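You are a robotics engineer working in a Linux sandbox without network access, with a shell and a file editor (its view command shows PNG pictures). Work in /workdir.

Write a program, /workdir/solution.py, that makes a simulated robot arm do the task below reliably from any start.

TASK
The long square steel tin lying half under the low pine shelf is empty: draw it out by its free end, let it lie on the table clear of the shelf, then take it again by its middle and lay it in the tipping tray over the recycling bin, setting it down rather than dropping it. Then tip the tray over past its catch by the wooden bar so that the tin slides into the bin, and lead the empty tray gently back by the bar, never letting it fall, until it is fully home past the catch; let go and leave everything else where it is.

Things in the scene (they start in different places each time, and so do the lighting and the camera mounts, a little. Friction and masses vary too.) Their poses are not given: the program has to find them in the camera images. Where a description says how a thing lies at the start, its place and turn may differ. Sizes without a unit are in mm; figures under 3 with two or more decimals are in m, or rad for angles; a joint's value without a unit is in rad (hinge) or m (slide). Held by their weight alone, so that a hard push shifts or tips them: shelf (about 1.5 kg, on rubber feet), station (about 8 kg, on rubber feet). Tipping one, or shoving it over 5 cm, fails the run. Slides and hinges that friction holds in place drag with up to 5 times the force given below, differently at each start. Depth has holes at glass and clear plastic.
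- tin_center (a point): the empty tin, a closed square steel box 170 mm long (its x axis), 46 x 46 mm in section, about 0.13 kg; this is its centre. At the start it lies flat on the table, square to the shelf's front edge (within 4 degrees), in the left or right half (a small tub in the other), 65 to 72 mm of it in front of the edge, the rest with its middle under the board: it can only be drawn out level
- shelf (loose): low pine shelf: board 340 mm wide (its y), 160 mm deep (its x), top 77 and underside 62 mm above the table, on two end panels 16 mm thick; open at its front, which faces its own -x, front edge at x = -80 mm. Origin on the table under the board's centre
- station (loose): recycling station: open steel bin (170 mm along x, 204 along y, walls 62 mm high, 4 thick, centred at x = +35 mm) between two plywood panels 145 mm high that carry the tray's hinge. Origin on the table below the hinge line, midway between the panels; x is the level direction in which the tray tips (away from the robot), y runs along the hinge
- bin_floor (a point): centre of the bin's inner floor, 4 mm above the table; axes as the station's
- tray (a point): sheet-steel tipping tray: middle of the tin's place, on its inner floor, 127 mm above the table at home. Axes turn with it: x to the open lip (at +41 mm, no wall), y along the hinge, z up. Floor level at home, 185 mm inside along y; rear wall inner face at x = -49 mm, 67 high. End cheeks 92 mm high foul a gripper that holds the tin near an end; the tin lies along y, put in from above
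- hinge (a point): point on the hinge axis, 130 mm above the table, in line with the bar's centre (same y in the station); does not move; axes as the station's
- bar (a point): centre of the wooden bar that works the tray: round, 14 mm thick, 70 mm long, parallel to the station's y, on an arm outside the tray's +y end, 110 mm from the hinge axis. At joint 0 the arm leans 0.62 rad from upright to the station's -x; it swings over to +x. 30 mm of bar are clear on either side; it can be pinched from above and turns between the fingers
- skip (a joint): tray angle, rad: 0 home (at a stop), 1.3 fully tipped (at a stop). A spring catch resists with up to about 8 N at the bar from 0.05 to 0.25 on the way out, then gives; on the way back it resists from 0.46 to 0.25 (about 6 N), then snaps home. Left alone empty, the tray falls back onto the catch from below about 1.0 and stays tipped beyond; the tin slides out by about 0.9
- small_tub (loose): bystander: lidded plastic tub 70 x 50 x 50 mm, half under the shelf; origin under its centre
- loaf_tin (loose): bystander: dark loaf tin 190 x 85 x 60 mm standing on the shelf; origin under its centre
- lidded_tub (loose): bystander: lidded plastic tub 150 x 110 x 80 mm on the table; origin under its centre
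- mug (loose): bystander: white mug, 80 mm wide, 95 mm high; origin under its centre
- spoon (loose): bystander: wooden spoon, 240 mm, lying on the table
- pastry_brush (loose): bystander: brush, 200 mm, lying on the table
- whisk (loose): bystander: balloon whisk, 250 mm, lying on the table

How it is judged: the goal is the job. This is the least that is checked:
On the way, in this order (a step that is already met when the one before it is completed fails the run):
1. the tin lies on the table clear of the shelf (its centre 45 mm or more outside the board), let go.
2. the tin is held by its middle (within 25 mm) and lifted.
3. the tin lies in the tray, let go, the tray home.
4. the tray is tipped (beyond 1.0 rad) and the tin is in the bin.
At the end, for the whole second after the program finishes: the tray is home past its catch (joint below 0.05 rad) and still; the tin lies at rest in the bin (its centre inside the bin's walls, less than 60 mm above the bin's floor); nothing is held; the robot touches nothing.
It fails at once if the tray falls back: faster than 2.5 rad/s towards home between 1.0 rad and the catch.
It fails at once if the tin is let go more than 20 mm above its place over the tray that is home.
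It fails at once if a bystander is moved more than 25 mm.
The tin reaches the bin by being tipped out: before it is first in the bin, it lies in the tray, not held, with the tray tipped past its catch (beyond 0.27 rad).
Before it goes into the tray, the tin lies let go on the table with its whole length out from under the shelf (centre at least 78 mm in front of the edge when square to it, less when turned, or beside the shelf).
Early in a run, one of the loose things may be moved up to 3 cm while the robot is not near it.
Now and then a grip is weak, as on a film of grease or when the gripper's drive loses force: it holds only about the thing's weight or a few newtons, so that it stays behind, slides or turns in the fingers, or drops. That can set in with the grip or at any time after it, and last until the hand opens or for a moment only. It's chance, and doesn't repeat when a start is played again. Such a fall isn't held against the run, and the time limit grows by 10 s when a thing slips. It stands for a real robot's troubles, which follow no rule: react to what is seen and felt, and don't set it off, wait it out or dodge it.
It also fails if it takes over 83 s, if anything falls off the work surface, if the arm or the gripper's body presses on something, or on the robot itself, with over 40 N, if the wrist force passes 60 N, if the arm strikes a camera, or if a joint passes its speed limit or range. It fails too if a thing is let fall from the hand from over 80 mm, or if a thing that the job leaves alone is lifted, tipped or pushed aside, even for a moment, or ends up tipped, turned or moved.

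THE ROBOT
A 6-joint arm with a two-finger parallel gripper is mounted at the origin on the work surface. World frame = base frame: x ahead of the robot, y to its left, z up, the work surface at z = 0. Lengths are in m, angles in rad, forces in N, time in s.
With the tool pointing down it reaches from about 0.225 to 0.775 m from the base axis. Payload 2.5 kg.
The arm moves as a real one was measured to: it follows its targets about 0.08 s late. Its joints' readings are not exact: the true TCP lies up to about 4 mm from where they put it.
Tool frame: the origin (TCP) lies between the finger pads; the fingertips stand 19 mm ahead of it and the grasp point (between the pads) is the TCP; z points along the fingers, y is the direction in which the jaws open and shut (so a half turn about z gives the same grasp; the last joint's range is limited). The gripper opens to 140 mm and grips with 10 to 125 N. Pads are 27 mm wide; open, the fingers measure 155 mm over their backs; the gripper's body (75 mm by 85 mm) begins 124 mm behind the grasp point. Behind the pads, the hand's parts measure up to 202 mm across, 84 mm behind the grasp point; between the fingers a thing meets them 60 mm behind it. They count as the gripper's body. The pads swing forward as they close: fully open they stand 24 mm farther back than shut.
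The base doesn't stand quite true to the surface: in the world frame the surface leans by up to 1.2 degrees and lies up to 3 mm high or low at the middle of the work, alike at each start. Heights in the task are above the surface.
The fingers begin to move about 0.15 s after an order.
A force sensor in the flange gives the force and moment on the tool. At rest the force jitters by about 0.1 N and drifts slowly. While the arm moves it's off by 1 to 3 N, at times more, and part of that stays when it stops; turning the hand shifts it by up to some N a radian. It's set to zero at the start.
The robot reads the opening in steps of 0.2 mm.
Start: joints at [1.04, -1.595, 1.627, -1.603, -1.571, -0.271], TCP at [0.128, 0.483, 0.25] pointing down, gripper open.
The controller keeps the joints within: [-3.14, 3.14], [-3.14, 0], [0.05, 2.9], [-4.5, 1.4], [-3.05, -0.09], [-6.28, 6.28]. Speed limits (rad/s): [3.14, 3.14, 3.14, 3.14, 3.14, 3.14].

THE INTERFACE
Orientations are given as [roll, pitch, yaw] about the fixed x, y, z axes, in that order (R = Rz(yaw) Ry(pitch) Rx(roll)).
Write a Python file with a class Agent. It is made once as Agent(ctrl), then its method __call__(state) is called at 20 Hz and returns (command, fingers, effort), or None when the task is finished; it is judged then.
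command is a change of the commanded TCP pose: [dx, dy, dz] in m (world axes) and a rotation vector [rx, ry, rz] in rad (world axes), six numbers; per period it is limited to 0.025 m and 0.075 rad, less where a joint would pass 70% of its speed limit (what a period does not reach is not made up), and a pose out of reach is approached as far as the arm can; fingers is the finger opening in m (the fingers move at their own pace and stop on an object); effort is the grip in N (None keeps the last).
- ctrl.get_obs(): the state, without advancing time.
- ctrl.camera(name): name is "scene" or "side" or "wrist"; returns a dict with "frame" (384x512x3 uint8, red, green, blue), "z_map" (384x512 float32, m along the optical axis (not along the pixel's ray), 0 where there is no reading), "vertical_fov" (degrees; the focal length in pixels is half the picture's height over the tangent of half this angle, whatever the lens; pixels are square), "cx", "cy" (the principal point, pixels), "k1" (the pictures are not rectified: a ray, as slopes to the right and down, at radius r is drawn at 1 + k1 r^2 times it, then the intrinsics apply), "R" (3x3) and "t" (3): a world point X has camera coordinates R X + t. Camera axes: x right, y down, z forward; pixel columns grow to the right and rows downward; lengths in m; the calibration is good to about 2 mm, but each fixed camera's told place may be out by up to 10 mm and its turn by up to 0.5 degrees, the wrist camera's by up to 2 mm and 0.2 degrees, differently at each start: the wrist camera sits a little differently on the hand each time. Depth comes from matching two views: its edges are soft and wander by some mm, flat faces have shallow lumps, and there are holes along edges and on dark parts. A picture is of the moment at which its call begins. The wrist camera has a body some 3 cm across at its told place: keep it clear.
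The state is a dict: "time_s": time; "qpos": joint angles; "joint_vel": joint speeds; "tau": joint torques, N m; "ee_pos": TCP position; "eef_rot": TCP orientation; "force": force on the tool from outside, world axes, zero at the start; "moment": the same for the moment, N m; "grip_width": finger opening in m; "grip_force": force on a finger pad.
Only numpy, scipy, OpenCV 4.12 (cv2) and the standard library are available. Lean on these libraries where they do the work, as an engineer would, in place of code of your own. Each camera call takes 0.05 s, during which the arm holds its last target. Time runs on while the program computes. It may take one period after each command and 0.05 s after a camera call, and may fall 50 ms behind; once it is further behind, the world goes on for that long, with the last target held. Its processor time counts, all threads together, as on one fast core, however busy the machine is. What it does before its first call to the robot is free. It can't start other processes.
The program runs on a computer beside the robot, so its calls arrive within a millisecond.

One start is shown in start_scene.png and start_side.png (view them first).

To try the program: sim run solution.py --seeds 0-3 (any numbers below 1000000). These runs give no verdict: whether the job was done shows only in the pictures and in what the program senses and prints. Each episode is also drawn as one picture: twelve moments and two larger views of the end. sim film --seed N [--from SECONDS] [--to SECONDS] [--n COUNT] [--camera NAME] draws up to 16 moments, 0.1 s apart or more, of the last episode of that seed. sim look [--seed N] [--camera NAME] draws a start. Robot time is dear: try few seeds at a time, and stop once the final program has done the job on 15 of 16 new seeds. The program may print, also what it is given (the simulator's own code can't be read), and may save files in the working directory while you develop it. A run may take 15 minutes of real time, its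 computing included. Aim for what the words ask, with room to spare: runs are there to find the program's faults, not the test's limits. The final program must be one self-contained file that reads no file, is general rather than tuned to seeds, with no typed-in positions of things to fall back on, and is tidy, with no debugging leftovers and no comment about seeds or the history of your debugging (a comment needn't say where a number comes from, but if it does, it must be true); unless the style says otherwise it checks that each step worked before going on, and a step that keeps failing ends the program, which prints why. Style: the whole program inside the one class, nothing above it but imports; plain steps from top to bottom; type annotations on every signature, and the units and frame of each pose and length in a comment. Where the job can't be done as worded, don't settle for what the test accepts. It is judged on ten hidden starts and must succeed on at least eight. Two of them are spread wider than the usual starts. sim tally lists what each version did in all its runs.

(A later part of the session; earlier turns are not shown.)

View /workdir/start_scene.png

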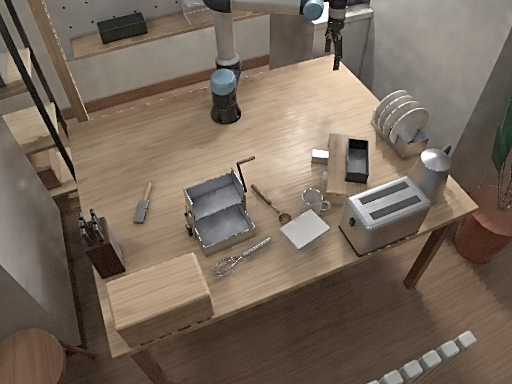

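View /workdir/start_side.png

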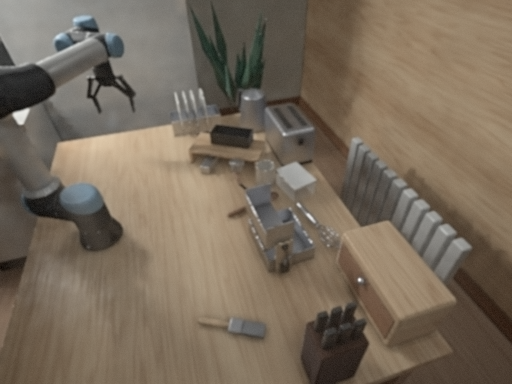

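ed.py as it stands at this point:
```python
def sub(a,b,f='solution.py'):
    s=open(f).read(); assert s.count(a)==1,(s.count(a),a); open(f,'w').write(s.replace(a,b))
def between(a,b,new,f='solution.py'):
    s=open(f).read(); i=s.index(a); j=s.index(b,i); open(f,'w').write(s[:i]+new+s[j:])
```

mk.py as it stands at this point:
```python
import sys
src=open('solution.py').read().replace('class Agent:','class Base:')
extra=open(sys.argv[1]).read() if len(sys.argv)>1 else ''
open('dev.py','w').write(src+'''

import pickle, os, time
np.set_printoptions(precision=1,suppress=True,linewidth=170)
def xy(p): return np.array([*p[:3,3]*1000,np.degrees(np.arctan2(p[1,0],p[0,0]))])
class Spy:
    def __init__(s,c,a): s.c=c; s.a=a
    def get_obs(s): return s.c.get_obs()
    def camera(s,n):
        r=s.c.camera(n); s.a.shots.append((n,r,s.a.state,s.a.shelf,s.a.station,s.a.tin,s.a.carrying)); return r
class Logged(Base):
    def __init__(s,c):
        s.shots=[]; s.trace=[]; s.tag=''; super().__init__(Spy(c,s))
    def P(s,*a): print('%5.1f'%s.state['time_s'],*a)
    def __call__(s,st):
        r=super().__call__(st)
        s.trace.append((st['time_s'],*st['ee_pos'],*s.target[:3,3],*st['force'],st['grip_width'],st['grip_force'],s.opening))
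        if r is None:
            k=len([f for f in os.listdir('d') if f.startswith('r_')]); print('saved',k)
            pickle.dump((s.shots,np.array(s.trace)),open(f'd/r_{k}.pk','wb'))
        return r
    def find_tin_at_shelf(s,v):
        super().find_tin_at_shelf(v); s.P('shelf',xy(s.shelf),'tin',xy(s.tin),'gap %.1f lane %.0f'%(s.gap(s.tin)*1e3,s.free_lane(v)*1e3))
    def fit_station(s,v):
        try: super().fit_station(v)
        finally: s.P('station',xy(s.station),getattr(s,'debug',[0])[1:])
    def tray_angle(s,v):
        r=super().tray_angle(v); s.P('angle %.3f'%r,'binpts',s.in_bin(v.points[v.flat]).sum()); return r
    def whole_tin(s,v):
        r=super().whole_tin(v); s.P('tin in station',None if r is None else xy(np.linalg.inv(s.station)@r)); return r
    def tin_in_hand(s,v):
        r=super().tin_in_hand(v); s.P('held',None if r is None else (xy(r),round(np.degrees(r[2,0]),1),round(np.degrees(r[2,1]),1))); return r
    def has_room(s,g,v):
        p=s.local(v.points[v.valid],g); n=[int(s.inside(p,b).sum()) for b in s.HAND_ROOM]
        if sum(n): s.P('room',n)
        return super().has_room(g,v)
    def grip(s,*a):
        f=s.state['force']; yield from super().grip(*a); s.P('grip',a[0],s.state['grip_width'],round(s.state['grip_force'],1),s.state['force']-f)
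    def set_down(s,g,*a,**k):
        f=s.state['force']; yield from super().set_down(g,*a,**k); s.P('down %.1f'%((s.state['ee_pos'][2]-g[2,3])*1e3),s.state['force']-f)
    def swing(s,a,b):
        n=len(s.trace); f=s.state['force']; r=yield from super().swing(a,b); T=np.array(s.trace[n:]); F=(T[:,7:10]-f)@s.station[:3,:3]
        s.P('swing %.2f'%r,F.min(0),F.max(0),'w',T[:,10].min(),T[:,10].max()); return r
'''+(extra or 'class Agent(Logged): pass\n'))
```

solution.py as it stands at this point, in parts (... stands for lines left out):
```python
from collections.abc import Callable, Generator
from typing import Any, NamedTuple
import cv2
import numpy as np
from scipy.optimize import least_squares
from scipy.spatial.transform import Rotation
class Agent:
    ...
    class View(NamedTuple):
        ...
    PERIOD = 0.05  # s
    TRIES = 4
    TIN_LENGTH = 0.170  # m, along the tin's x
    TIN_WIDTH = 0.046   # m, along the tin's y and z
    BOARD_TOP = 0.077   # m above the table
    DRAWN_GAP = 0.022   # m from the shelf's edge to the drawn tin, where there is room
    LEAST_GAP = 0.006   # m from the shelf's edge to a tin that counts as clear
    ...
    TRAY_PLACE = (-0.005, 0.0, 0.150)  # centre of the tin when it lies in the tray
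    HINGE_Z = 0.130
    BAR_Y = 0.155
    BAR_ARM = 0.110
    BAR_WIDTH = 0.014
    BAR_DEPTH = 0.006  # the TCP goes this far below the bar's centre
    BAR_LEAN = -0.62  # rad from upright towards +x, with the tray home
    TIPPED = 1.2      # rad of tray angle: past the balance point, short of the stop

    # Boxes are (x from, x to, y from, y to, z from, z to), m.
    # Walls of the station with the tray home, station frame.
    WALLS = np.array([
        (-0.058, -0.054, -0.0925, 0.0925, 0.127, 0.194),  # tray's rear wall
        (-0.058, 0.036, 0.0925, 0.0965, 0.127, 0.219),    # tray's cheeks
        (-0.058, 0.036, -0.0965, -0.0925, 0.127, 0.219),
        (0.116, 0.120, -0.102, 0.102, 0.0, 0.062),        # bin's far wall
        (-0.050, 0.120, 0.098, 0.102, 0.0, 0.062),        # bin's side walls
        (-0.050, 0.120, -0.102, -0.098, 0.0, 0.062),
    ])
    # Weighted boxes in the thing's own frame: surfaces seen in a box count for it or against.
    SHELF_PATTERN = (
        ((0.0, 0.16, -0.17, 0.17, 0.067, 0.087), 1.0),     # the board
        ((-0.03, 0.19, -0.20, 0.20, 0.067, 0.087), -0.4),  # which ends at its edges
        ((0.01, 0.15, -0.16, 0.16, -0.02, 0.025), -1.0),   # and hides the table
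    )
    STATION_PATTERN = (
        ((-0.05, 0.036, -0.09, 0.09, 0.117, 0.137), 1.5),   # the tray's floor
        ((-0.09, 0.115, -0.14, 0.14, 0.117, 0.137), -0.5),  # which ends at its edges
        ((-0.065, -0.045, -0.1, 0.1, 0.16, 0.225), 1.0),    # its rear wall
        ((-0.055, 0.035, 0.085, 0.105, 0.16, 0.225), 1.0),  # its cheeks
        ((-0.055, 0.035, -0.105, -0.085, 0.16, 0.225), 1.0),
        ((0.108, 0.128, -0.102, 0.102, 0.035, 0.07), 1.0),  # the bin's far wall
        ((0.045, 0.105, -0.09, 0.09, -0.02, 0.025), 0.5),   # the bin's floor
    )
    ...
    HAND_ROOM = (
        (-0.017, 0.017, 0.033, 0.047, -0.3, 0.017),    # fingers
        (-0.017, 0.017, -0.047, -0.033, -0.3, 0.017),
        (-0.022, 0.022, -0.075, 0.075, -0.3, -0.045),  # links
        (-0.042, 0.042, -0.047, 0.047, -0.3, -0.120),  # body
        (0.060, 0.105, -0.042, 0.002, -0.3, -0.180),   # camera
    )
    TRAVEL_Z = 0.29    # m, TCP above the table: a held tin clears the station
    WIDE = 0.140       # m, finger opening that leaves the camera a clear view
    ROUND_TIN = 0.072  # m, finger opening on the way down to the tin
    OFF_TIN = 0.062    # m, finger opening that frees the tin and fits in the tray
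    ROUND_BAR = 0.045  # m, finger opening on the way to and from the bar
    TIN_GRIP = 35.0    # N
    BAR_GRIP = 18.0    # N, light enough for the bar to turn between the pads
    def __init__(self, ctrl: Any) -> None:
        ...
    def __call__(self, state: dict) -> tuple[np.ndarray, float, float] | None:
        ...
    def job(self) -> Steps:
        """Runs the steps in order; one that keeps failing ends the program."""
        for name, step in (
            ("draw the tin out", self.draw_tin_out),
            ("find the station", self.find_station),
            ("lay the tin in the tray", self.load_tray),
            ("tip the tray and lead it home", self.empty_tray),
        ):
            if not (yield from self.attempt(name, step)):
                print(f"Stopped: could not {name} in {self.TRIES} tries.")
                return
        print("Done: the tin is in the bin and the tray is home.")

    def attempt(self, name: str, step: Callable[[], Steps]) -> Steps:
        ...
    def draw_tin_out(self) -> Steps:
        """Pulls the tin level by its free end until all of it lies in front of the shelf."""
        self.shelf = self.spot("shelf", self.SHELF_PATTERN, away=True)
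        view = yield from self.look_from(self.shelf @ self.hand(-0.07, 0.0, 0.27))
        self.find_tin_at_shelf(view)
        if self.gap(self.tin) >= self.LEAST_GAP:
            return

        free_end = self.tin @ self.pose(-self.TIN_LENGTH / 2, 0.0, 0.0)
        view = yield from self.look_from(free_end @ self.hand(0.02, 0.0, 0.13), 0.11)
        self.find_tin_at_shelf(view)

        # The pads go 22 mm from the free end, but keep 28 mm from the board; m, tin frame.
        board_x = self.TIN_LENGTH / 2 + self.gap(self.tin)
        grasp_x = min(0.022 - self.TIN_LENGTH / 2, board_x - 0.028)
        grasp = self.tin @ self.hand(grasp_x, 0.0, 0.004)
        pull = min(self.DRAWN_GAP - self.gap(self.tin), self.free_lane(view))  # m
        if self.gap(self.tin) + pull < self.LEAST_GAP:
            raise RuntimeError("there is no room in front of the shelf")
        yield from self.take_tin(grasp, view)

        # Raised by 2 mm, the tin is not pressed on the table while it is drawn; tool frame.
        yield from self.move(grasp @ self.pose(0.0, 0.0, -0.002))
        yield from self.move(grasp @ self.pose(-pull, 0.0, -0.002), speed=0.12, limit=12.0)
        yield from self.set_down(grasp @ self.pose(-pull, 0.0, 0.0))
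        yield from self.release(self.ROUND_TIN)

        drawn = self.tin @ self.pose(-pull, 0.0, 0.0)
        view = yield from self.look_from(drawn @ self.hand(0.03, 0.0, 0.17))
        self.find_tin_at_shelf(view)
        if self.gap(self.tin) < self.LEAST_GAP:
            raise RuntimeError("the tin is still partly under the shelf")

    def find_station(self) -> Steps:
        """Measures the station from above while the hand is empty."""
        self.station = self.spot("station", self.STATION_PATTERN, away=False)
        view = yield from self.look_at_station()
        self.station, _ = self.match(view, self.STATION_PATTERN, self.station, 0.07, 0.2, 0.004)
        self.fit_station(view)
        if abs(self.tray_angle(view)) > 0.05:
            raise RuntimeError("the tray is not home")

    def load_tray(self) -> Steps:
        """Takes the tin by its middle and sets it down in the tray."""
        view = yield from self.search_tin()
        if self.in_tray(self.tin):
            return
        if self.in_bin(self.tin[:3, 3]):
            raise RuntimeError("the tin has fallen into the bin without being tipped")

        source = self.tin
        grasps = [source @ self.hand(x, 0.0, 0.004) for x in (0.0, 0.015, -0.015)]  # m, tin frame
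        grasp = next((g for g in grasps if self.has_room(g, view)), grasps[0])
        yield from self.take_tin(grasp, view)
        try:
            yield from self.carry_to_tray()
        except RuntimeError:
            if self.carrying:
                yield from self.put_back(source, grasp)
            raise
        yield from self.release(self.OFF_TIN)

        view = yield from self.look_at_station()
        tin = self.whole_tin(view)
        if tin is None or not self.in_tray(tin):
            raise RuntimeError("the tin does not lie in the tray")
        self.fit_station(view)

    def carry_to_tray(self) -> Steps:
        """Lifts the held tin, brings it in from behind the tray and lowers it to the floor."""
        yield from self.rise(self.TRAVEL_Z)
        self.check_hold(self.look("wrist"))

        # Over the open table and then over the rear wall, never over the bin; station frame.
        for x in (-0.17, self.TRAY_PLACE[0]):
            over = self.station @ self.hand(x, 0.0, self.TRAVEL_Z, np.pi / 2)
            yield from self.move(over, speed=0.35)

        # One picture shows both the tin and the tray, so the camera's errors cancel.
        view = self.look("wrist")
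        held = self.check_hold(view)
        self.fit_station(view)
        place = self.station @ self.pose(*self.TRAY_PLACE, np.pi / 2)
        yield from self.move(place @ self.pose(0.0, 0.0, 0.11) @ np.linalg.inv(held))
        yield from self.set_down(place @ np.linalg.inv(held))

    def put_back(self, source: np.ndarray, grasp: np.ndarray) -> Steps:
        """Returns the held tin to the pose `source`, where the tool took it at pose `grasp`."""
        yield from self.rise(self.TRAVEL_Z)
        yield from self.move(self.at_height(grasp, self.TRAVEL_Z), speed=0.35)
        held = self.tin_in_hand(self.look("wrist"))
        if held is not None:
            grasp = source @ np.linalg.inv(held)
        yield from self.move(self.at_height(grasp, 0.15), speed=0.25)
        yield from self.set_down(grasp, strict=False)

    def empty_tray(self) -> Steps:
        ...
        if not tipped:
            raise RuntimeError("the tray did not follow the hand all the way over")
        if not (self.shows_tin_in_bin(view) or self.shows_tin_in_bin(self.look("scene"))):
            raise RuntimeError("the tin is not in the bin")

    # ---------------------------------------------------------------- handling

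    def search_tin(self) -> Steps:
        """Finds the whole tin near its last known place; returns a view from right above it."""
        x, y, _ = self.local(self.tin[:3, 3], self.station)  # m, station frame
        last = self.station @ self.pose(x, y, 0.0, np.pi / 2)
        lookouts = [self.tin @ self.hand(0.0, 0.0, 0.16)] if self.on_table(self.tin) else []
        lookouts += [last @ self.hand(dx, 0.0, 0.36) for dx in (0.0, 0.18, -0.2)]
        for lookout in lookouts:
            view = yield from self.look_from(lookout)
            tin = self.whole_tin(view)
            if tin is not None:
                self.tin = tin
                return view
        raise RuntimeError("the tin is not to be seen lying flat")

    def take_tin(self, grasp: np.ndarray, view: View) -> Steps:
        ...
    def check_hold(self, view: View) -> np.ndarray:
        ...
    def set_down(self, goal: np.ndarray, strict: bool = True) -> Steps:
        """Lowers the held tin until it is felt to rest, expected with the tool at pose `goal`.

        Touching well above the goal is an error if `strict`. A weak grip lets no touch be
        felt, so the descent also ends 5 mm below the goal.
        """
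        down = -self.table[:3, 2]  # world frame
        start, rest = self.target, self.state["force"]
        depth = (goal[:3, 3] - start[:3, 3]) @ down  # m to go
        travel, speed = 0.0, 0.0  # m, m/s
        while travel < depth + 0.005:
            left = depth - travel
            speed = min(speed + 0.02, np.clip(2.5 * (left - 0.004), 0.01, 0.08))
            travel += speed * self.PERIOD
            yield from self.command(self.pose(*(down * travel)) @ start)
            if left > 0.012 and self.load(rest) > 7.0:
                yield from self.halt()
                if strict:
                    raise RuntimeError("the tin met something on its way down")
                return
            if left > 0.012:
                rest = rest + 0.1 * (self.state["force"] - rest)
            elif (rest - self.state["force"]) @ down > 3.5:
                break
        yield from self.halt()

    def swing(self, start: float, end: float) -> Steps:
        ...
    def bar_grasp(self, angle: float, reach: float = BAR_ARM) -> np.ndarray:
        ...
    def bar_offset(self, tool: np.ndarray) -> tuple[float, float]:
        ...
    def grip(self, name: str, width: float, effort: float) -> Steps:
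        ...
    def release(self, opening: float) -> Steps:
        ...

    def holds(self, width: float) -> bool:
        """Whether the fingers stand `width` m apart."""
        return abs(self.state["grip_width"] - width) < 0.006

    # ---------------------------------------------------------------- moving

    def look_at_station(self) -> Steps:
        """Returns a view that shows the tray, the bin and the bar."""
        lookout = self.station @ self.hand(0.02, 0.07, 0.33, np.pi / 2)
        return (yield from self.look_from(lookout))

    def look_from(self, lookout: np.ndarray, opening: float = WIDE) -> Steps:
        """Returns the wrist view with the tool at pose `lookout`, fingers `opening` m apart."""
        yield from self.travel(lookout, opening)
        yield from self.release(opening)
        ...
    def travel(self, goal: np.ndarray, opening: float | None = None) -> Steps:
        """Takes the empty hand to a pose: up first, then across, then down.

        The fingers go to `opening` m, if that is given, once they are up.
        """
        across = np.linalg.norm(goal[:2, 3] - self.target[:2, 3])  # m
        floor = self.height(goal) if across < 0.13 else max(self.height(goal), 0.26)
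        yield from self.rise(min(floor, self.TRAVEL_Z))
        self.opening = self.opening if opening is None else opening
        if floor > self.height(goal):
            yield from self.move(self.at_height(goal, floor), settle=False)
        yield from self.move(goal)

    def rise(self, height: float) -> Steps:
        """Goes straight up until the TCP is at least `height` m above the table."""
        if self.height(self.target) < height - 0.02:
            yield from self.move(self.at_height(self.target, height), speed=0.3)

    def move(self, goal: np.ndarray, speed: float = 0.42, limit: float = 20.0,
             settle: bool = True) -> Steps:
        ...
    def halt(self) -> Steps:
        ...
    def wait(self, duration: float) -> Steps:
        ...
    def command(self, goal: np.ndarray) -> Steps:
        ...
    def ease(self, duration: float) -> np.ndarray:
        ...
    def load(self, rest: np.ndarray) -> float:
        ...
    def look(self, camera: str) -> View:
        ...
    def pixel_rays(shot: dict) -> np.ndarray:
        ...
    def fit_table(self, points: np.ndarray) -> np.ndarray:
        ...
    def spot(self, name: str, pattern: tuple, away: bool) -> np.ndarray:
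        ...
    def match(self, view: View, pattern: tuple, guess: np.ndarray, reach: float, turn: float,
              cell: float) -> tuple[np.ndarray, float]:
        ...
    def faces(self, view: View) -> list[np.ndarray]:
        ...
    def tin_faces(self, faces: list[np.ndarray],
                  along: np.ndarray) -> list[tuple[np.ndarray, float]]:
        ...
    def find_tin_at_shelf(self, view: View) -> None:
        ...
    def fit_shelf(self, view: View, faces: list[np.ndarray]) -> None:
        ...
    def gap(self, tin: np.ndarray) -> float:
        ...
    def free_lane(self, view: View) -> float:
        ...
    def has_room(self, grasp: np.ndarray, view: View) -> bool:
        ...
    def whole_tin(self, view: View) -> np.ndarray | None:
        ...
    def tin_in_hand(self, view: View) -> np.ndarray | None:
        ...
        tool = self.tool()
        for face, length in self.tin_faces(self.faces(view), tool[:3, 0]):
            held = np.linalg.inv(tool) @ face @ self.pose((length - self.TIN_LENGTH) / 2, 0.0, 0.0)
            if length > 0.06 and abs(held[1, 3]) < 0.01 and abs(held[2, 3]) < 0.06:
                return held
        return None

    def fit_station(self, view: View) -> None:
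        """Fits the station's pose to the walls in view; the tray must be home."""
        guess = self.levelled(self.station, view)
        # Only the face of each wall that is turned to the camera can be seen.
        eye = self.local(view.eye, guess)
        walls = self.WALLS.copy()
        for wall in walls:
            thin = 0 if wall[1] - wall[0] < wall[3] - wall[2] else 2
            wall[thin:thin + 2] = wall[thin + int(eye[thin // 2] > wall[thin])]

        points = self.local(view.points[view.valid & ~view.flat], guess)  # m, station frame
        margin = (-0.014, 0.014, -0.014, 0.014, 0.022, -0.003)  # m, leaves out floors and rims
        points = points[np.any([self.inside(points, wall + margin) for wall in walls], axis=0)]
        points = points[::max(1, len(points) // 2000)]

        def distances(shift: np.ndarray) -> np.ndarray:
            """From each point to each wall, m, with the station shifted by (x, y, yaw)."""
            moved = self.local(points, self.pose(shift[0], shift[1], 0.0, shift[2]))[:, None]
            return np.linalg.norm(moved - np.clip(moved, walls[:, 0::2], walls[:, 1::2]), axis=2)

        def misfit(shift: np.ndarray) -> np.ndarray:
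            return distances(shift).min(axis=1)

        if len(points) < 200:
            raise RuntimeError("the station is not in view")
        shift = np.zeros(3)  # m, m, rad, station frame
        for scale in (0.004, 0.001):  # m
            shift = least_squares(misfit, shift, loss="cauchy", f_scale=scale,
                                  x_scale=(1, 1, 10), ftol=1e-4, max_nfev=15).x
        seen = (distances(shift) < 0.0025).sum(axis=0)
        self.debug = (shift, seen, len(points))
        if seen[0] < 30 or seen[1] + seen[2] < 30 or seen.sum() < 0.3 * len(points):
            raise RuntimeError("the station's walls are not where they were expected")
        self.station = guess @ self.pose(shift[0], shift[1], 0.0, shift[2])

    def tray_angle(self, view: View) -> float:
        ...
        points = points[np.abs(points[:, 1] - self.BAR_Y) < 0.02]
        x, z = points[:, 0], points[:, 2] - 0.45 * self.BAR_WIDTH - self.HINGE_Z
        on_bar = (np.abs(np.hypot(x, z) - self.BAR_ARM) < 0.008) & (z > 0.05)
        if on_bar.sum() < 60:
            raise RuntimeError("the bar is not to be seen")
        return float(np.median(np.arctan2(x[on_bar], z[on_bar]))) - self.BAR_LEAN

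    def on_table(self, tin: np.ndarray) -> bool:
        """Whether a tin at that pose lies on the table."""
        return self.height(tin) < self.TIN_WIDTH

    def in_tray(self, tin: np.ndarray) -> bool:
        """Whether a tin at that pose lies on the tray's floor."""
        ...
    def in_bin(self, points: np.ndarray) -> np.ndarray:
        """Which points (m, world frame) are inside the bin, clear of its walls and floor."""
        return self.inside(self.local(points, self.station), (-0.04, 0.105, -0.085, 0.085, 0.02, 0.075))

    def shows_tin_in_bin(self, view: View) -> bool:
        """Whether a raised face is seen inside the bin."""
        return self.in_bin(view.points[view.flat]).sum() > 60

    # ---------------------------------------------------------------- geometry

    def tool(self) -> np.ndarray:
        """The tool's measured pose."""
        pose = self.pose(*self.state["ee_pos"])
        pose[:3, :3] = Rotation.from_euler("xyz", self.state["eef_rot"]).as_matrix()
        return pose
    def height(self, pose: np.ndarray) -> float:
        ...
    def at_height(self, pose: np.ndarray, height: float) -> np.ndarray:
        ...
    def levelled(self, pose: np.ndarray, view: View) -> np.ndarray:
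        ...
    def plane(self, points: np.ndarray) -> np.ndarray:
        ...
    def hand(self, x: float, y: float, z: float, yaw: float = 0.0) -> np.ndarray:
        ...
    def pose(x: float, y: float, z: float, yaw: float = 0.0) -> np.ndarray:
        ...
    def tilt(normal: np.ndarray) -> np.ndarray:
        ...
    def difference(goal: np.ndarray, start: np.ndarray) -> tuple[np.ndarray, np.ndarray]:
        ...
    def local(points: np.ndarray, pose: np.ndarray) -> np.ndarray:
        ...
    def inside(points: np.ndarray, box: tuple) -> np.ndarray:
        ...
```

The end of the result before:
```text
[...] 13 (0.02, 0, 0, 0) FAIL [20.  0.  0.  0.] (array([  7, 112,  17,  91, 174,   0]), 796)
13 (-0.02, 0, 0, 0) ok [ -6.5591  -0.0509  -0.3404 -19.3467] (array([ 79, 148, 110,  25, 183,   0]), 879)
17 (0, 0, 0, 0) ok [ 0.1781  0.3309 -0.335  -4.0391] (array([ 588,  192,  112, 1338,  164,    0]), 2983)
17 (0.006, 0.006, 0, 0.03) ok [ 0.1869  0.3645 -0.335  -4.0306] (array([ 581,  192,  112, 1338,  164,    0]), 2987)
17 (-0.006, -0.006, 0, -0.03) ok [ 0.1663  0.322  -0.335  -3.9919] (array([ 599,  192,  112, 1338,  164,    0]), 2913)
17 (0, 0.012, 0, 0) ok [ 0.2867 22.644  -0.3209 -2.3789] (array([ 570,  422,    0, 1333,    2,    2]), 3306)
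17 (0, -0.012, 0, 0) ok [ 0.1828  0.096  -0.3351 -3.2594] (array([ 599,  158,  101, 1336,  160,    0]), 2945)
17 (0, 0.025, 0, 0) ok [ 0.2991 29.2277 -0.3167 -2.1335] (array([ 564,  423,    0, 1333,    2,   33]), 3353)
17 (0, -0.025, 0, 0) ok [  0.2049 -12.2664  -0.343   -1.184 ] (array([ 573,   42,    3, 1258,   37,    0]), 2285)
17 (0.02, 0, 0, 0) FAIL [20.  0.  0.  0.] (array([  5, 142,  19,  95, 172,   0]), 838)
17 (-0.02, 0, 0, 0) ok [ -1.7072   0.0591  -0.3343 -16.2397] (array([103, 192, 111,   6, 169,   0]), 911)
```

```bash
cd /workdir; python3 - <<'E'
from ed import *
sub('''            ("find the station", self.find_station),\n''','')
sub('''        self.find_tin_at_shelf(view)
        if self.gap(self.tin) >= self.LEAST_GAP:
            return

        free_end = self.tin @ self.pose(-self.TIN_LENGTH / 2, 0.0, 0.0)
        view = yield from self.look_from(free_end @ self.hand(0.02, 0.0, 0.13), 0.11)
        self.find_tin_at_shelf(view)
''','''        self.find_tin_at_shelf(view)
        free_end = self.tin @ self.pose(-self.TIN_LENGTH / 2, 0.0, 0.0)
        view = yield from self.look_from(free_end @ self.hand(0.022, 0.0, 0.16), 0.12)
        self.find_tin_at_shelf(view)
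        if self.gap(self.tin) >= self.LEAST_GAP:
            return
''')
between('    def find_station(','        source = self.tin','''    def load_tray(self) -> Steps:
        """Takes the tin by its middle and sets it down in the tray."""
        view = yield from self.find_station()
        if self.shows_tin_in_tray(view):
            return
        if self.shows_tin_in_bin(view):
            raise RuntimeError("the tin has fallen into the bin without being tipped")

        view = yield from self.search_tin()
''')
sub('''        view = yield from self.look_at_station()
        tin = self.whole_tin(view)
        if tin is None or not self.in_tray(tin):
            raise RuntimeError("the tin does not lie in the tray")
        self.fit_station(view)
''','''        view = yield from self.find_station()
        if not self.shows_tin_in_tray(view):
            raise RuntimeError("the tin does not lie in the tray")
''')
between('        yield from self.rise(self.TRAVEL_Z)\n        self.check_hold','        place = self.station @','''        # The way leads over the open table and the rear wall, never over the bin.
        behind = self.station @ self.hand(-0.17, 0.0, self.TRAVEL_Z, np.pi / 2)
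        for stop in (self.at_height(self.target, self.TRAVEL_Z), behind):
            yield from self.move(stop, speed=0.33)
            self.check_hold(self.look("wrist"))
            if self.state["grip_force"] < self.TIN_GRIP / 3:
                raise RuntimeError("the grip has gone weak")
        over = self.station @ self.hand(self.TRAY_PLACE[0], 0.0, self.TRAVEL_Z, np.pi / 2)
        yield from self.move(over, speed=0.33)

        # One picture shows both the tin and the tray, so the camera's errors cancel.
        view = self.look("wrist")
        held = self.check_hold(view)
        self.station = self.fit_station(view, self.station)
''')
sub('''        view = yield from self.look_at_station()
        angle = self.tray_angle(view)''','''        view = yield from self.look_at_station(self.station)
        angle = self.tray_angle(view)''')
sub('''        view = yield from self.look_at_station()
        if abs(self.tray_angle(view)) > 0.04''','''        view = yield from self.look_at_station(self.station)
        if abs(self.tray_angle(view)) > 0.04''')
sub('''    def search_tin(self)''','''    def find_station(self) -> Steps:
        """Measures the station from above with the hand empty, and returns that view."""
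        rough = self.station
        if rough is None:
            rough = self.spot("station", self.STATION_PATTERN, away=False)
        view = yield from self.look_at_station(rough)
        rough, _ = self.match(view, self.STATION_PATTERN, rough, 0.06, 0.2, 0.004)
        self.station = self.fit_station(view, rough)
        if abs(self.tray_angle(view)) > 0.05:
            raise RuntimeError("the tray is not home")
        return view

    def search_tin(self)''')
sub('''    def look_at_station(self) -> Steps:
        """Returns a view that shows the tray, the bin and the bar."""
        lookout = self.station @ self.hand(0.02, 0.07, 0.33, np.pi / 2)
        return (yield from self.look_from(lookout))''','''    def look_at_station(self, station: np.ndarray) -> Steps:
        """Returns a view of the tray, the bin and the bar of a station at that pose."""
        return (yield from self.look_from(station @ self.hand(0.02, 0.07, 0.33, np.pi / 2)))''')
between('        across = np.linalg.norm(goal[:2, 3]','    def rise(','''        across = np.linalg.norm(goal[:2, 3] - self.target[:2, 3])  # m
        level = max(self.height(goal), self.height(self.target))  # m above the table
        level = min(level, self.TRAVEL_Z) if across < 0.13 else self.TRAVEL_Z
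        yield from self.rise(level)
        self.opening = self.opening if opening is None else opening
        if across > 0.025 and level > self.height(goal):
            yield from self.move(self.at_height(goal, level), settle=False)
        yield from self.move(goal)

''')
sub("yield from self.move(self.at_height(self.target, height), speed=0.3)","yield from self.move(self.at_height(self.target, height), speed=0.33, settle=False)")
sub("np.clip(2.5 * (left - 0.004), 0.01, 0.08)","np.clip(3.0 * (left - 0.002), 0.006, 0.08)")
sub("if left > 0.012 and self.load(rest) > 7.0:","if left > 0.015 and self.load(rest) > 7.0:")
sub("            if left > 0.012:\n","            if left > 0.015:\n")
sub('''    def fit_station(self, view: View) -> None:
        """Fits the station's pose to the walls in view; the tray must be home."""
        guess = self.levelled(self.station, view)
''','''    def fit_station(self, view: View, guess: np.ndarray) -> np.ndarray:
        """The station's pose, fitted to its walls near the pose `guess`; the tray must be home."""
        guess = self.levelled(guess, view)
''')
sub('''        if seen[0] < 30 or seen[1] + seen[2] < 30 or seen.sum() < 0.3 * len(points):
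            raise RuntimeError("the station's walls are not where they were expected")
        self.station = guess @''','''        if seen[:4].min() < 0.01 * len(points) or np.hypot(*shift[:2]) > 0.011:
            raise RuntimeError("the station's walls are not where they were expected")
        return guess @''')
between('    # Walls of the station with the tray home','    # Weighted boxes','''    # Walls of the station with the tray home, station frame. A held tin hides the last two.
    WALLS = np.array([
        (-0.058, -0.054, -0.0925, 0.0925, 0.127, 0.194),  # tray's rear wall
        (0.116, 0.120, -0.102, 0.102, 0.0, 0.062),        # bin's far wall
        (-0.058, 0.036, 0.0925, 0.0965, 0.127, 0.219),    # tray's cheek at +y
        (-0.050, 0.120, 0.098, 0.102, 0.0, 0.062),        # bin's wall at +y
        (-0.058, 0.036, -0.0965, -0.0925, 0.127, 0.219),  # tray's cheek at -y
        (-0.050, 0.120, -0.102, -0.098, 0.0, 0.062),      # bin's wall at -y
    ])
''')
between('    def on_table(','    # ---------------------------------------------------------------- geometry','''    def shows_tin_in_tray(self, view: View) -> bool:
        """Whether the tin is seen lying on the tray's floor."""
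        tin = self.whole_tin(view)
        if tin is None:
            return False
        offset = self.local(tin[:3, 3], self.station) - self.TRAY_PLACE  # m, station frame
        return bool(np.all(np.abs(offset) < (0.035, 0.015, 0.006)))

    def shows_tin_in_bin(self, view: View) -> bool:
        """Whether a raised face is seen inside the bin."""
        room = (-0.04, 0.105, -0.085, 0.085, 0.03, 0.075)  # m, station frame
        return self.inside(self.local(view.points[view.flat], self.station), room).sum() > 60

''')
sub('''        lookouts = [self.tin @ self.hand(0.0, 0.0, 0.16)] if self.on_table(self.tin) else []
        lookouts += [last @ self.hand(dx, 0.0, 0.36) for dx in (0.0, 0.18, -0.2)]
''','''        lookouts = [last @ self.hand(dx, 0.0, 0.36) for dx in (0.0, 0.18, -0.2)]
        if self.height(self.tin) < self.TIN_WIDTH:
            lookouts.insert(0, self.tin @ self.hand(0.0, 0.0, 0.25))
''')
sub('''    def fit_station(s,v):
        try: super().fit_station(v)
        finally: s.P('station',xy(s.station),getattr(s,'debug',[0])[1:])''','''    def fit_station(s,v,g):
        r=None
        try: r=super().fit_station(v,g); return r
        finally: s.P('station',xy(g),None if r is None else xy(r),getattr(s,'debug',[0])[1:])''','mk.py')
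sub("s.in_bin(v.points[v.flat]).sum()","s.inside(s.local(v.points[v.flat],s.station),(-0.04, 0.105, -0.085, 0.085, 0.03, 0.075)).sum()",'mk.py')
sub("round(np.degrees(r[2,0]),1),round(np.degrees(r[2,1]),1)","np.degrees(r[2,:2])",'mk.py')
E
python3 mk.py; sim run dev.py --seeds 0
```

```text
seed 0: ran (42.03 s, 0.68 s of it while the program computed)
  peaks (forces smoothed over 0.04 s; joint_speed as a share of its limit): {'wrist_N': 19.32, 'joint_speed': 0.37}
  printed:
      2.6 shelf [460.9 240.1  -9.4  65.3] tin [419.7 281.5  12.5  64.4] gap -105.5 lane inf
      4.2 shelf [461.1 240.6  -9.3  65.4] tin [418.4 282.9  12.5  66.2] gap -105.8 lane inf
      6.7 grip tin 0.04508 35.8 [0.  0.3 3.1]
      9.6 down -0.9 [ 0.3 -0.   2.1]
     11.6 shelf [461.1 240.5  -9.6  65.5] tin [365.8 163.1  13.4  68.6] gap 24.0 lane inf
     14.0 station [ 578.5 -205.7   -1.9   -0.5] [ 579.1 -200.4   -1.9    0.1] (array([ 294,  320,  393,   96, 1022,  191]), 2578)
     14.0 angle 0.008 binpts 0
     14.0 tin in station None
     15.9 tin in station [-212.4  363.7   21.8   67.6]
     18.7 grip tin 0.04508 36.2 [-0.3  0.2  2.8]
     20.1 held (array([1. , 2. , 3.7, 0. ]), array([ 0.1, -0.6]))
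     22.1 held (array([ 1. ,  2. ,  3.7, -0.4]), array([ 0.1, -0.6]))
     23.2 held (array([1. , 1.5, 3.8, 0.1]), array([ 0.1, -0.6]))
     23.2 station [ 579.1 -200.4   -1.9    0.1] [ 578.8 -199.6   -2.5    0.1] (array([ 784, 1563,  507,  175,    0,   31]), 3765)
     26.5 down 0.1 [0.1 0.2 1.3]
     28.3 station [ 578.9 -203.6   -1.8    1.4] [ 578.9 -200.2   -1.9   -0. ] (array([277, 255, 309,  84, 761, 154]), 2107)
     28.3 angle 0.006 binpts 0
     28.3 tin in station [ -5.6  -0.8 150.   90.5]
     28.8 angle 0.004 binpts 0
     31.4 grip bar 0.01288 19.7 [-5.6  0.8  4.5]
     34.8 swing 1.20 [-11.8  -1.7  -3.5] [4.8 1.6 7.1] w 0.01288 0.01288
     38.9 swing 0.00 [-0.8 -1.2 -4.4] [10.   1.9  4.4] w 0.01288 0.01288
     40.7 angle 0.007 binpts 2926
    Done: the tin is in the bin and the tray is home.
    saved 1
seed 0 drawn, picture: /workdir/pics/film_10_0.png
1 run
```

View /workdir/pics/film_10_0.png

```bash
cd /workdir; sim film --seed 0 --from 24 --to 40 --n 16 --camera side; python3 -c "
import pickle,numpy as np
np.set_printoptions(precision=1,suppress=True,linewidth=170)
s,T=pickle.load(open('d/r_1.pk','rb'))
for a,b,k in((9.1,9.7,1),(25.9,26.7,1),(30.9,31.5,1),(31.5,39.2,3)):
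  print()
  for r in T[(T[:,0]>a)&(T[:,0]<b)][::k]: print('%.2f'%r[0],r[1:4]*1e3,(r[4:7]-r[1:4])*1e3,r[7:10],'%.1f %.1f'%(r[10]*1e3,r[11]))
"
```

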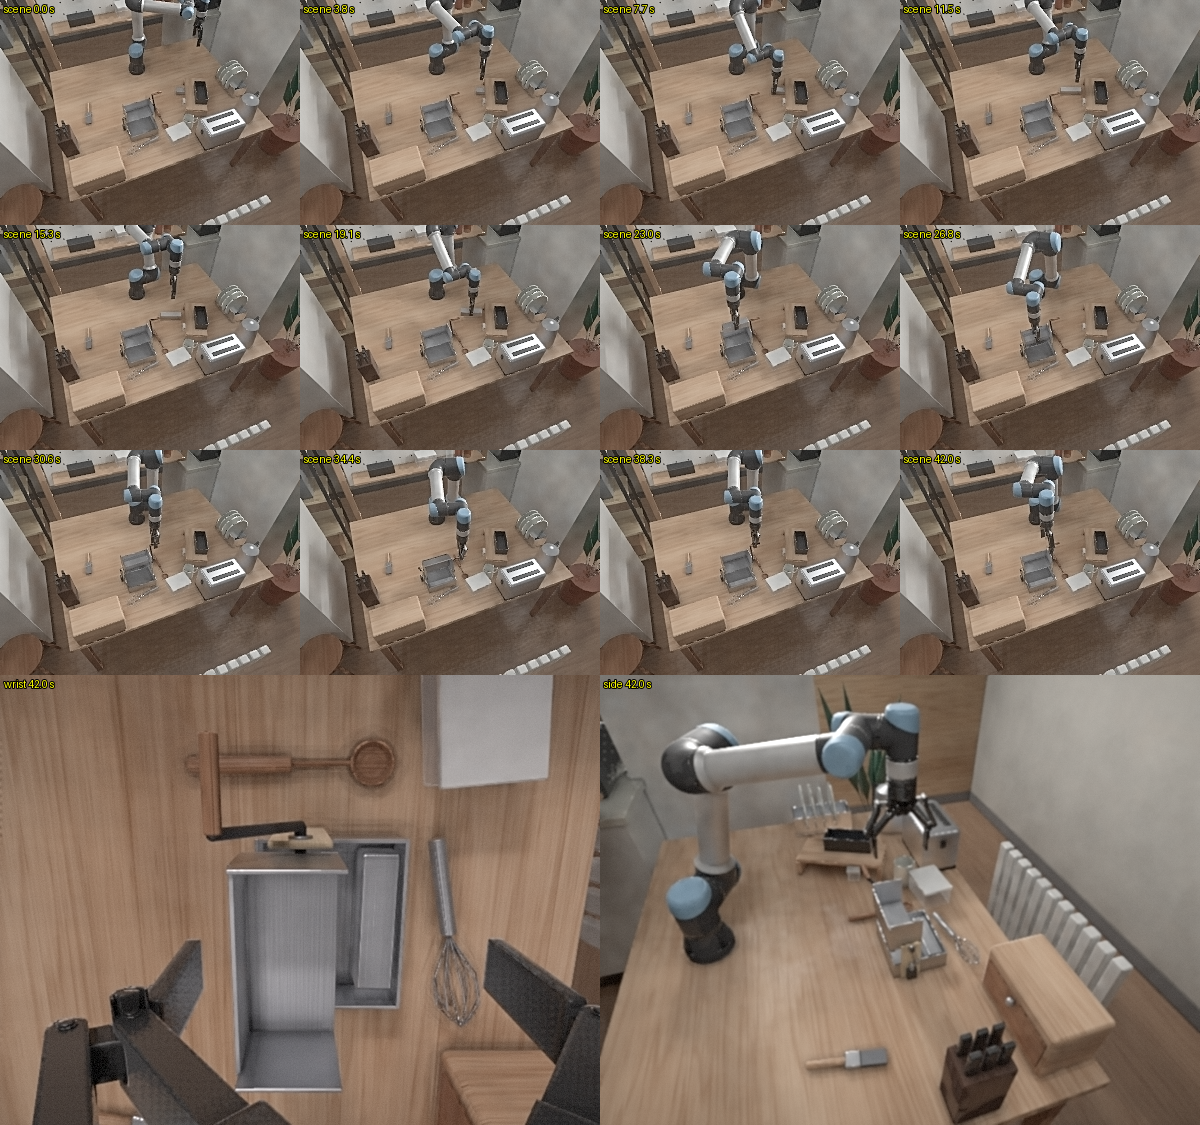

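```text
picture: /workdir/pics/part_0_0.png

9.11 [341.4 108.4  19.1] [ 0.1  0.  -0.7] [ 0.5 -0.6 -1.5] 45.1 35.4
9.16 [341.4 108.4  18.8] [ 0.1  0.  -0.6] [ 1.  -0.2 -1.4] 45.1 35.4
9.21 [341.4 108.4  18.5] [ 0.1  0.  -0.6] [ 0.6 -0.7 -1.5] 45.1 35.4
9.26 [341.4 108.4  18.2] [ 0.1 -0.  -0.6] [ 0.7 -0.4 -1. ] 45.1 35.4
9.31 [341.4 108.4  17.9] [ 0.1  0.  -0.6] [ 0.9 -0.7 -1.1] 45.1 35.4
9.36 [341.4 108.4  17.6] [ 0.1  0.  -0.6] [ 1.1  0.1 -1.3] 45.1 35.4
9.41 [341.4 108.4  17.3] [0. 0. 0.] [-1.1 -0.6  6.9] 45.1 36.1
9.46 [341.7 108.4  17.3] [-0.2  0.  -0. ] [-0.8 -0.5  7.8] 45.1 36.4
9.51 [341.6 108.4  17.4] [-0.2  0.  -0.1] [ 1.4 -0.1  0.3] 45.1 35.5
9.56 [341.5 108.4  17.4] [-0.1  0.  -0.1] [ 1.4 -0.1  0.4] 45.1 35.5
9.61 [341.5 108.4  17.4] [-0.1  0.  -0.1] [ 1.4 -0.4  0.4] 45.1 35.5
9.66 [341.5 108.4  17.4] [-0.1  0.  -0.1] [ 1.3 -0.6  0.3] 45.1 35.5

25.93 [ 571.  -198.4  153.9] [ 0.1 -0.1 -0.6] [-2.4  0.1 -0.6] 45.1 35.8
25.98 [ 571.  -198.4  153.6] [ 0.1 -0.1 -0.6] [-2.8  0.1 -0.4] 45.1 35.8
26.02 [ 571.  -198.4  153.3] [ 0.1 -0.  -0.6] [-2.6  0.4 -0.4] 45.1 35.8
26.07 [ 571.  -198.4  153. ] [ 0.1 -0.  -0.6] [-2.2  0.2 -0.4] 45.1 35.8
26.12 [ 571.  -198.4  152.7] [ 0.1 -0.  -0.6] [-2.1  0.1 -0.6] 45.1 35.8
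26.18 [ 571.  -198.4  152.4] [ 0.1 -0.  -0.6] [-2.3  0.2 -0.9] 45.1 35.8
26.23 [ 571.  -198.4  152.1] [ 0.1 -0.  -0.6] [-2.5  0.1 -0.8] 45.1 35.8
26.27 [ 571.  -198.4  151.8] [ 0.1 -0.1 -0.6] [-2.7 -0.1 -1.1] 45.1 35.8
26.32 [ 571.  -198.4  151.5] [ 0.1 -0.1 -0.6] [-2.8 -0.1 -1.2] 45.1 35.8
26.38 [ 571.1 -198.5  151.3] [0. 0. 0.] [-2.9  0.3  2.7] 45.1 36.2
26.43 [ 571.2 -198.5  151.3] [-0.1  0.1  0. ] [-3.3  0.2  2.6] 45.1 36.1
26.48 [ 571.1 -198.5  151.3] [-0.1  0.1 -0. ] [-2.7 -0.4  0.2] 45.1 36.0
26.52 [ 571.1 -198.5  151.3] [-0.  0. -0.] [-2.6  0.   0.2] 45.1 36.0
26.57 [ 571.1 -198.5  151.3] [-0.  0. -0.] [-2.4 -0.2  0.1] 45.1 36.0
26.62 [ 571.1 -198.5  151.3] [-0.  0. -0.] [-2.3 -0.5  0.2] 45.1 36.0
26.68 [ 571.1 -198.5  151.3] [-0.  0. -0.] [-2.5 -0.2  0.1] 45.1 36.0

30.93 [513.7 -42.1 209.1] [ 0. -0.  0.] [-2.4  0.2  0.7] 45.1 0.0
30.98 [513.7 -42.1 209.1] [ 0. -0.  0.] [-2.7 -0.   0.6] 45.1 0.0
31.02 [513.7 -42.1 209.1] [0. 0. 0.] [-2.2  0.1  0.3] 45.1 0.0
31.07 [513.7 -42.1 209.1] [ 0. -0.  0.] [-2.4  0.1  0.6] 45.1 0.0
31.12 [513.7 -42.1 209.1] [ 0. -0.  0.] [-2.4  0.1  0.7] 45.1 0.0
31.18 [513.7 -42.1 209.1] [ 0. -0.  0.] [-2.2  0.4  0.4] 35.2 0.0
31.23 [513.7 -42.1 209.1] [ 0. -0.  0.] [-2.3  0.2  0.7] 22.8 0.0
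31.27 [513.3 -42.1 209.1] [ 0.4 -0.   0. ] [-10.8   2.    8.7] 12.9 19.9
31.32 [513.3 -42.1 209.2] [ 0.4 -0.  -0.1] [-8.5  0.8  5.1] 12.9 19.7
31.38 [513.3 -42.1 209.2] [ 0.5 -0.  -0.1] [-8.3  0.7  5. ] 12.9 19.7
31.43 [513.3 -42.1 209.2] [ 0.7 -0.   0.1] [-8.4  0.6  5. ] 12.9 19.7
31.48 [513.3 -42.1 209.3] [ 1.  -0.   0.3] [-8.6  0.8  4.8] 12.9 19.7

31.52 [513.5 -42.  209.4] [ 1.4 -0.1  0.6] [-8.9  1.   4.6] 12.9 19.7
31.68 [514.6 -42.  210.2] [ 2.5 -0.1  1.2] [-10.    1.3   4.7] 12.9 19.7
31.82 [516.9 -42.  211.8] [ 3.5 -0.1  1.8] [-11.5   1.9   6. ] 12.9 19.9
31.98 [520.5 -42.  214.3] [ 4.4 -0.1  2. ] [-14.5   1.9   8.2] 12.9 19.9
32.12 [524.4 -41.9 216.7] [ 5.8 -0.1  2.8] [-20.    2.1   8.4] 12.9 19.9
32.27 [530.1 -41.9 220.1] [ 6.4 -0.1  2.6] [-17.7   1.7   7.8] 12.9 19.7
32.42 [536.9 -41.8 223.6] [ 6.7 -0.1  2.1] [-15.    2.   10.8] 12.9 19.8
32.58 [544.8 -41.9 226.7] [6.8 0.  1.4] [-7.3  0.1  4.9] 12.9 19.1
32.73 [553.1 -41.9 228.7] [7.  0.1 1.2] [-3.5  0.3  2.8] 12.9 19.2
32.88 [561.7 -41.9 230.3] [7.4 0.1 0.7] [-7.  -0.3  3. ] 12.9 19.4
33.02 [570.6 -41.9 231.3] [7.6 0.1 0. ] [-7.1  1.1  5.6] 12.9 19.6
33.17 [579.7 -41.9 231.5] [ 7.5  0.1 -0.6] [-5.5 -0.1  4.2] 12.9 19.4
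33.33 [588.7 -42.  231. ] [ 7.2  0.1 -1.1] [-3.8 -0.2  3.3] 12.9 19.3
33.48 [597.4 -42.  229.8] [ 6.8  0.1 -1.6] [-6.2  0.4  3.7] 12.9 19.5
33.62 [605.6 -42.  228. ] [ 6.3  0.1 -1.9] [-5.2  0.8  3.4] 12.9 19.5
33.77 [613.1 -42.1 225.7] [ 5.7  0.1 -2.1] [-4.9 -0.4  2.3] 12.9 19.4
33.92 [619.9 -42.1 223.2] [ 4.9  0.1 -2.2] [-4.  -0.2  3.9] 12.9 19.5
34.08 [625.7 -42.1 220.7] [ 4.1  0.1 -2.1] [-5.4 -0.1  2. ] 12.9 19.4
34.23 [630.5 -42.2 218.2] [ 3.2  0.1 -1.8] [-4.5 -0.7  1.5] 12.9 19.4
34.38 [634.1 -42.2 216.1] [ 2.3  0.1 -1.4] [-4.  -0.5  1.7] 12.9 19.4
34.52 [636.7 -42.2 214.6] [ 1.4  0.1 -0.8] [-4.   0.   2.7] 12.9 19.4
34.67 [638.  -42.2 213.8] [ 0.4  0.1 -0.2] [-4.2  0.3  2.8] 12.9 19.4
34.83 [638.2 -42.2 213.7] [ 0.2  0.1 -0.1] [-4.1  0.1  2.5] 12.9 19.4
34.98 [638.2 -42.2 213.7] [ 0.2  0.1 -0.1] [-3.9 -0.1  2.5] 12.9 19.4
35.12 [638.2 -42.2 213.7] [ 0.2  0.1 -0.1] [-4.  -0.1  2.3] 12.9 19.4
35.27 [638.2 -42.2 213.7] [ 0.2  0.1 -0.1] [-4.2  0.1  2.4] 12.9 19.4
35.42 [638.2 -42.2 213.7] [ 0.1  0.1 -0. ] [-4.  -0.2  2.6] 12.9 19.4
35.58 [638.  -42.3 213.8] [-0.8  0.2  0.6] [-3.2 -0.5  1.9] 12.9 19.3
35.73 [636.6 -42.3 214.6] [-1.9  0.2  1.2] [-2.3 -0.4  0.9] 12.9 19.3
35.88 [634.1 -42.2 216.2] [-2.9  0.2  1.7] [-2.1 -1.2 -1.1] 12.9 19.2
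36.02 [630.5 -42.2 218.2] [-4.   0.2  2. ] [ 0.3 -1.5 -0.4] 12.9 19.1
36.17 [625.8 -42.2 220.8] [-4.9  0.2  1.9] [ 1.3 -0.8 -0.2] 12.9 19.1
36.33 [620.  -42.1 223.6] [-5.8  0.2  1.7] [ 1.6 -0.7  0.6] 12.9 19.1
36.48 [613.4 -42.  226.4] [-6.7  0.1  1.2] [3.  0.5 3.6] 12.9 19.2
36.62 [606.  -42.  228.9] [-7.4  0.1  0.6] [1.4 0.1 3.8] 12.9 19.1
36.77 [597.5 -42.  230.5] [-7.6  0.1  0.3] [1.2 0.5 3.3] 12.9 19.1
36.92 [588.7 -41.9 231.5] [-7.8  0.1 -0.2] [0.5 0.8 4. ] 12.9 19.4
37.08 [579.6 -41.9 231.9] [-7.8  0.1 -0.7] [-0.3 -0.5  2.5] 12.9 19.2
37.23 [570.5 -41.9 231.5] [-7.7  0.1 -1.2] [ 0.2 -1.1  2.5] 12.9 19.2
37.38 [561.4 -41.9 230.5] [-7.4  0.  -1.7] [ 0.4 -0.1  2.6] 12.9 19.2
37.52 [553.3 -41.9 229. ] [-7.4 -0.  -2.4] [6.  0.  2.7] 12.9 19.3
37.67 [545.4 -41.8 227.2] [-7.1 -0.1 -3.1] [3.1 0.8 6.3] 12.9 19.3
37.83 [537.6 -41.9 224.2] [-6.1 -0.1 -3. ] [0.5 1.6 4.2] 12.9 19.4
37.98 [530.5 -41.9 220.9] [-4.9 -0.1 -2.6] [-2.4  0.4  0.2] 12.9 19.1
38.12 [524.5 -42.  217.7] [-3.8 -0.1 -2.2] [-4.7 -0.4  0. ] 12.9 19.1
38.27 [520.  -42.  215.1] [-3.1 -0.1 -1.9] [-1.6  0.8  0.7] 12.9 19.2
38.42 [516.6 -42.  213. ] [-2.3 -0.1 -1.6] [-0.4  0.2  0.8] 12.9 19.1
38.58 [514.1 -42.1 211.3] [-1.4 -0.  -1. ] [-1.   0.8  0.7] 12.9 19.1
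38.73 [512.9 -42.1 210.4] [-0.4 -0.  -0.4] [-1.2  1.2  0.5] 12.9 19.1
38.88 [512.7 -42.1 210.3] [-0.2 -0.  -0.2] [-1.4  1.   0.7] 12.9 19.1
39.02 [512.7 -42.1 210.3] [-0.2 -0.  -0.2] [-1.2  1.   0.9] 12.9 19.1
39.17 [512.5 -42.1 210.1] [-0.   0.   1.8] [-2.3  0.9 -0.3] 44.4 0.0
```

View /workdir/pics/part_0_0.png

```bash
cd /workdir; python3 -c "
import pickle,numpy as np
np.set_printoptions(precision=1,suppress=True,linewidth=170)
s,T=pickle.load(open('d/r_1.pk','rb'))
F=np.linalg.norm(T[:,7:10],axis=1); print(T[F>9,0], F[F>9])
"
```

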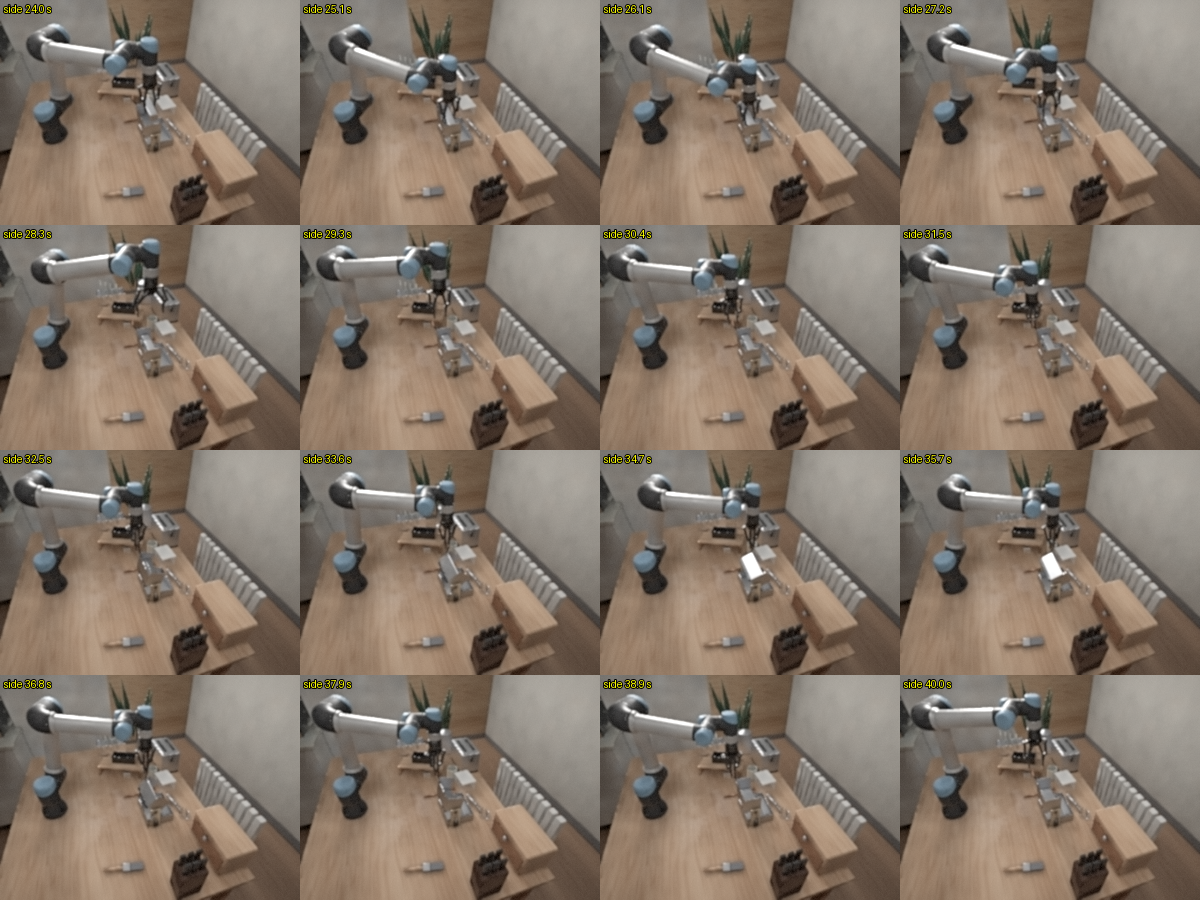

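```text
[31.3 31.3 31.4 31.4 31.5 31.5 31.6 31.6 31.7 31.7 31.8 31.8 31.9 31.9 32.  32.  32.1 32.1 32.2 32.2 32.3 32.3 32.4 32.4 32.5 32.5 32.9 33. ] [14.   9.9  9.7  9.8  9.9 10.1 10.9 11.4 11.1 11.9 12.2 13.1 14.5 15.5 16.8 19.2 21.1 21.8 22.2 20.9 19.4 19.5 19.6 18.6 18.1 12.1 10.3  9.1]
```

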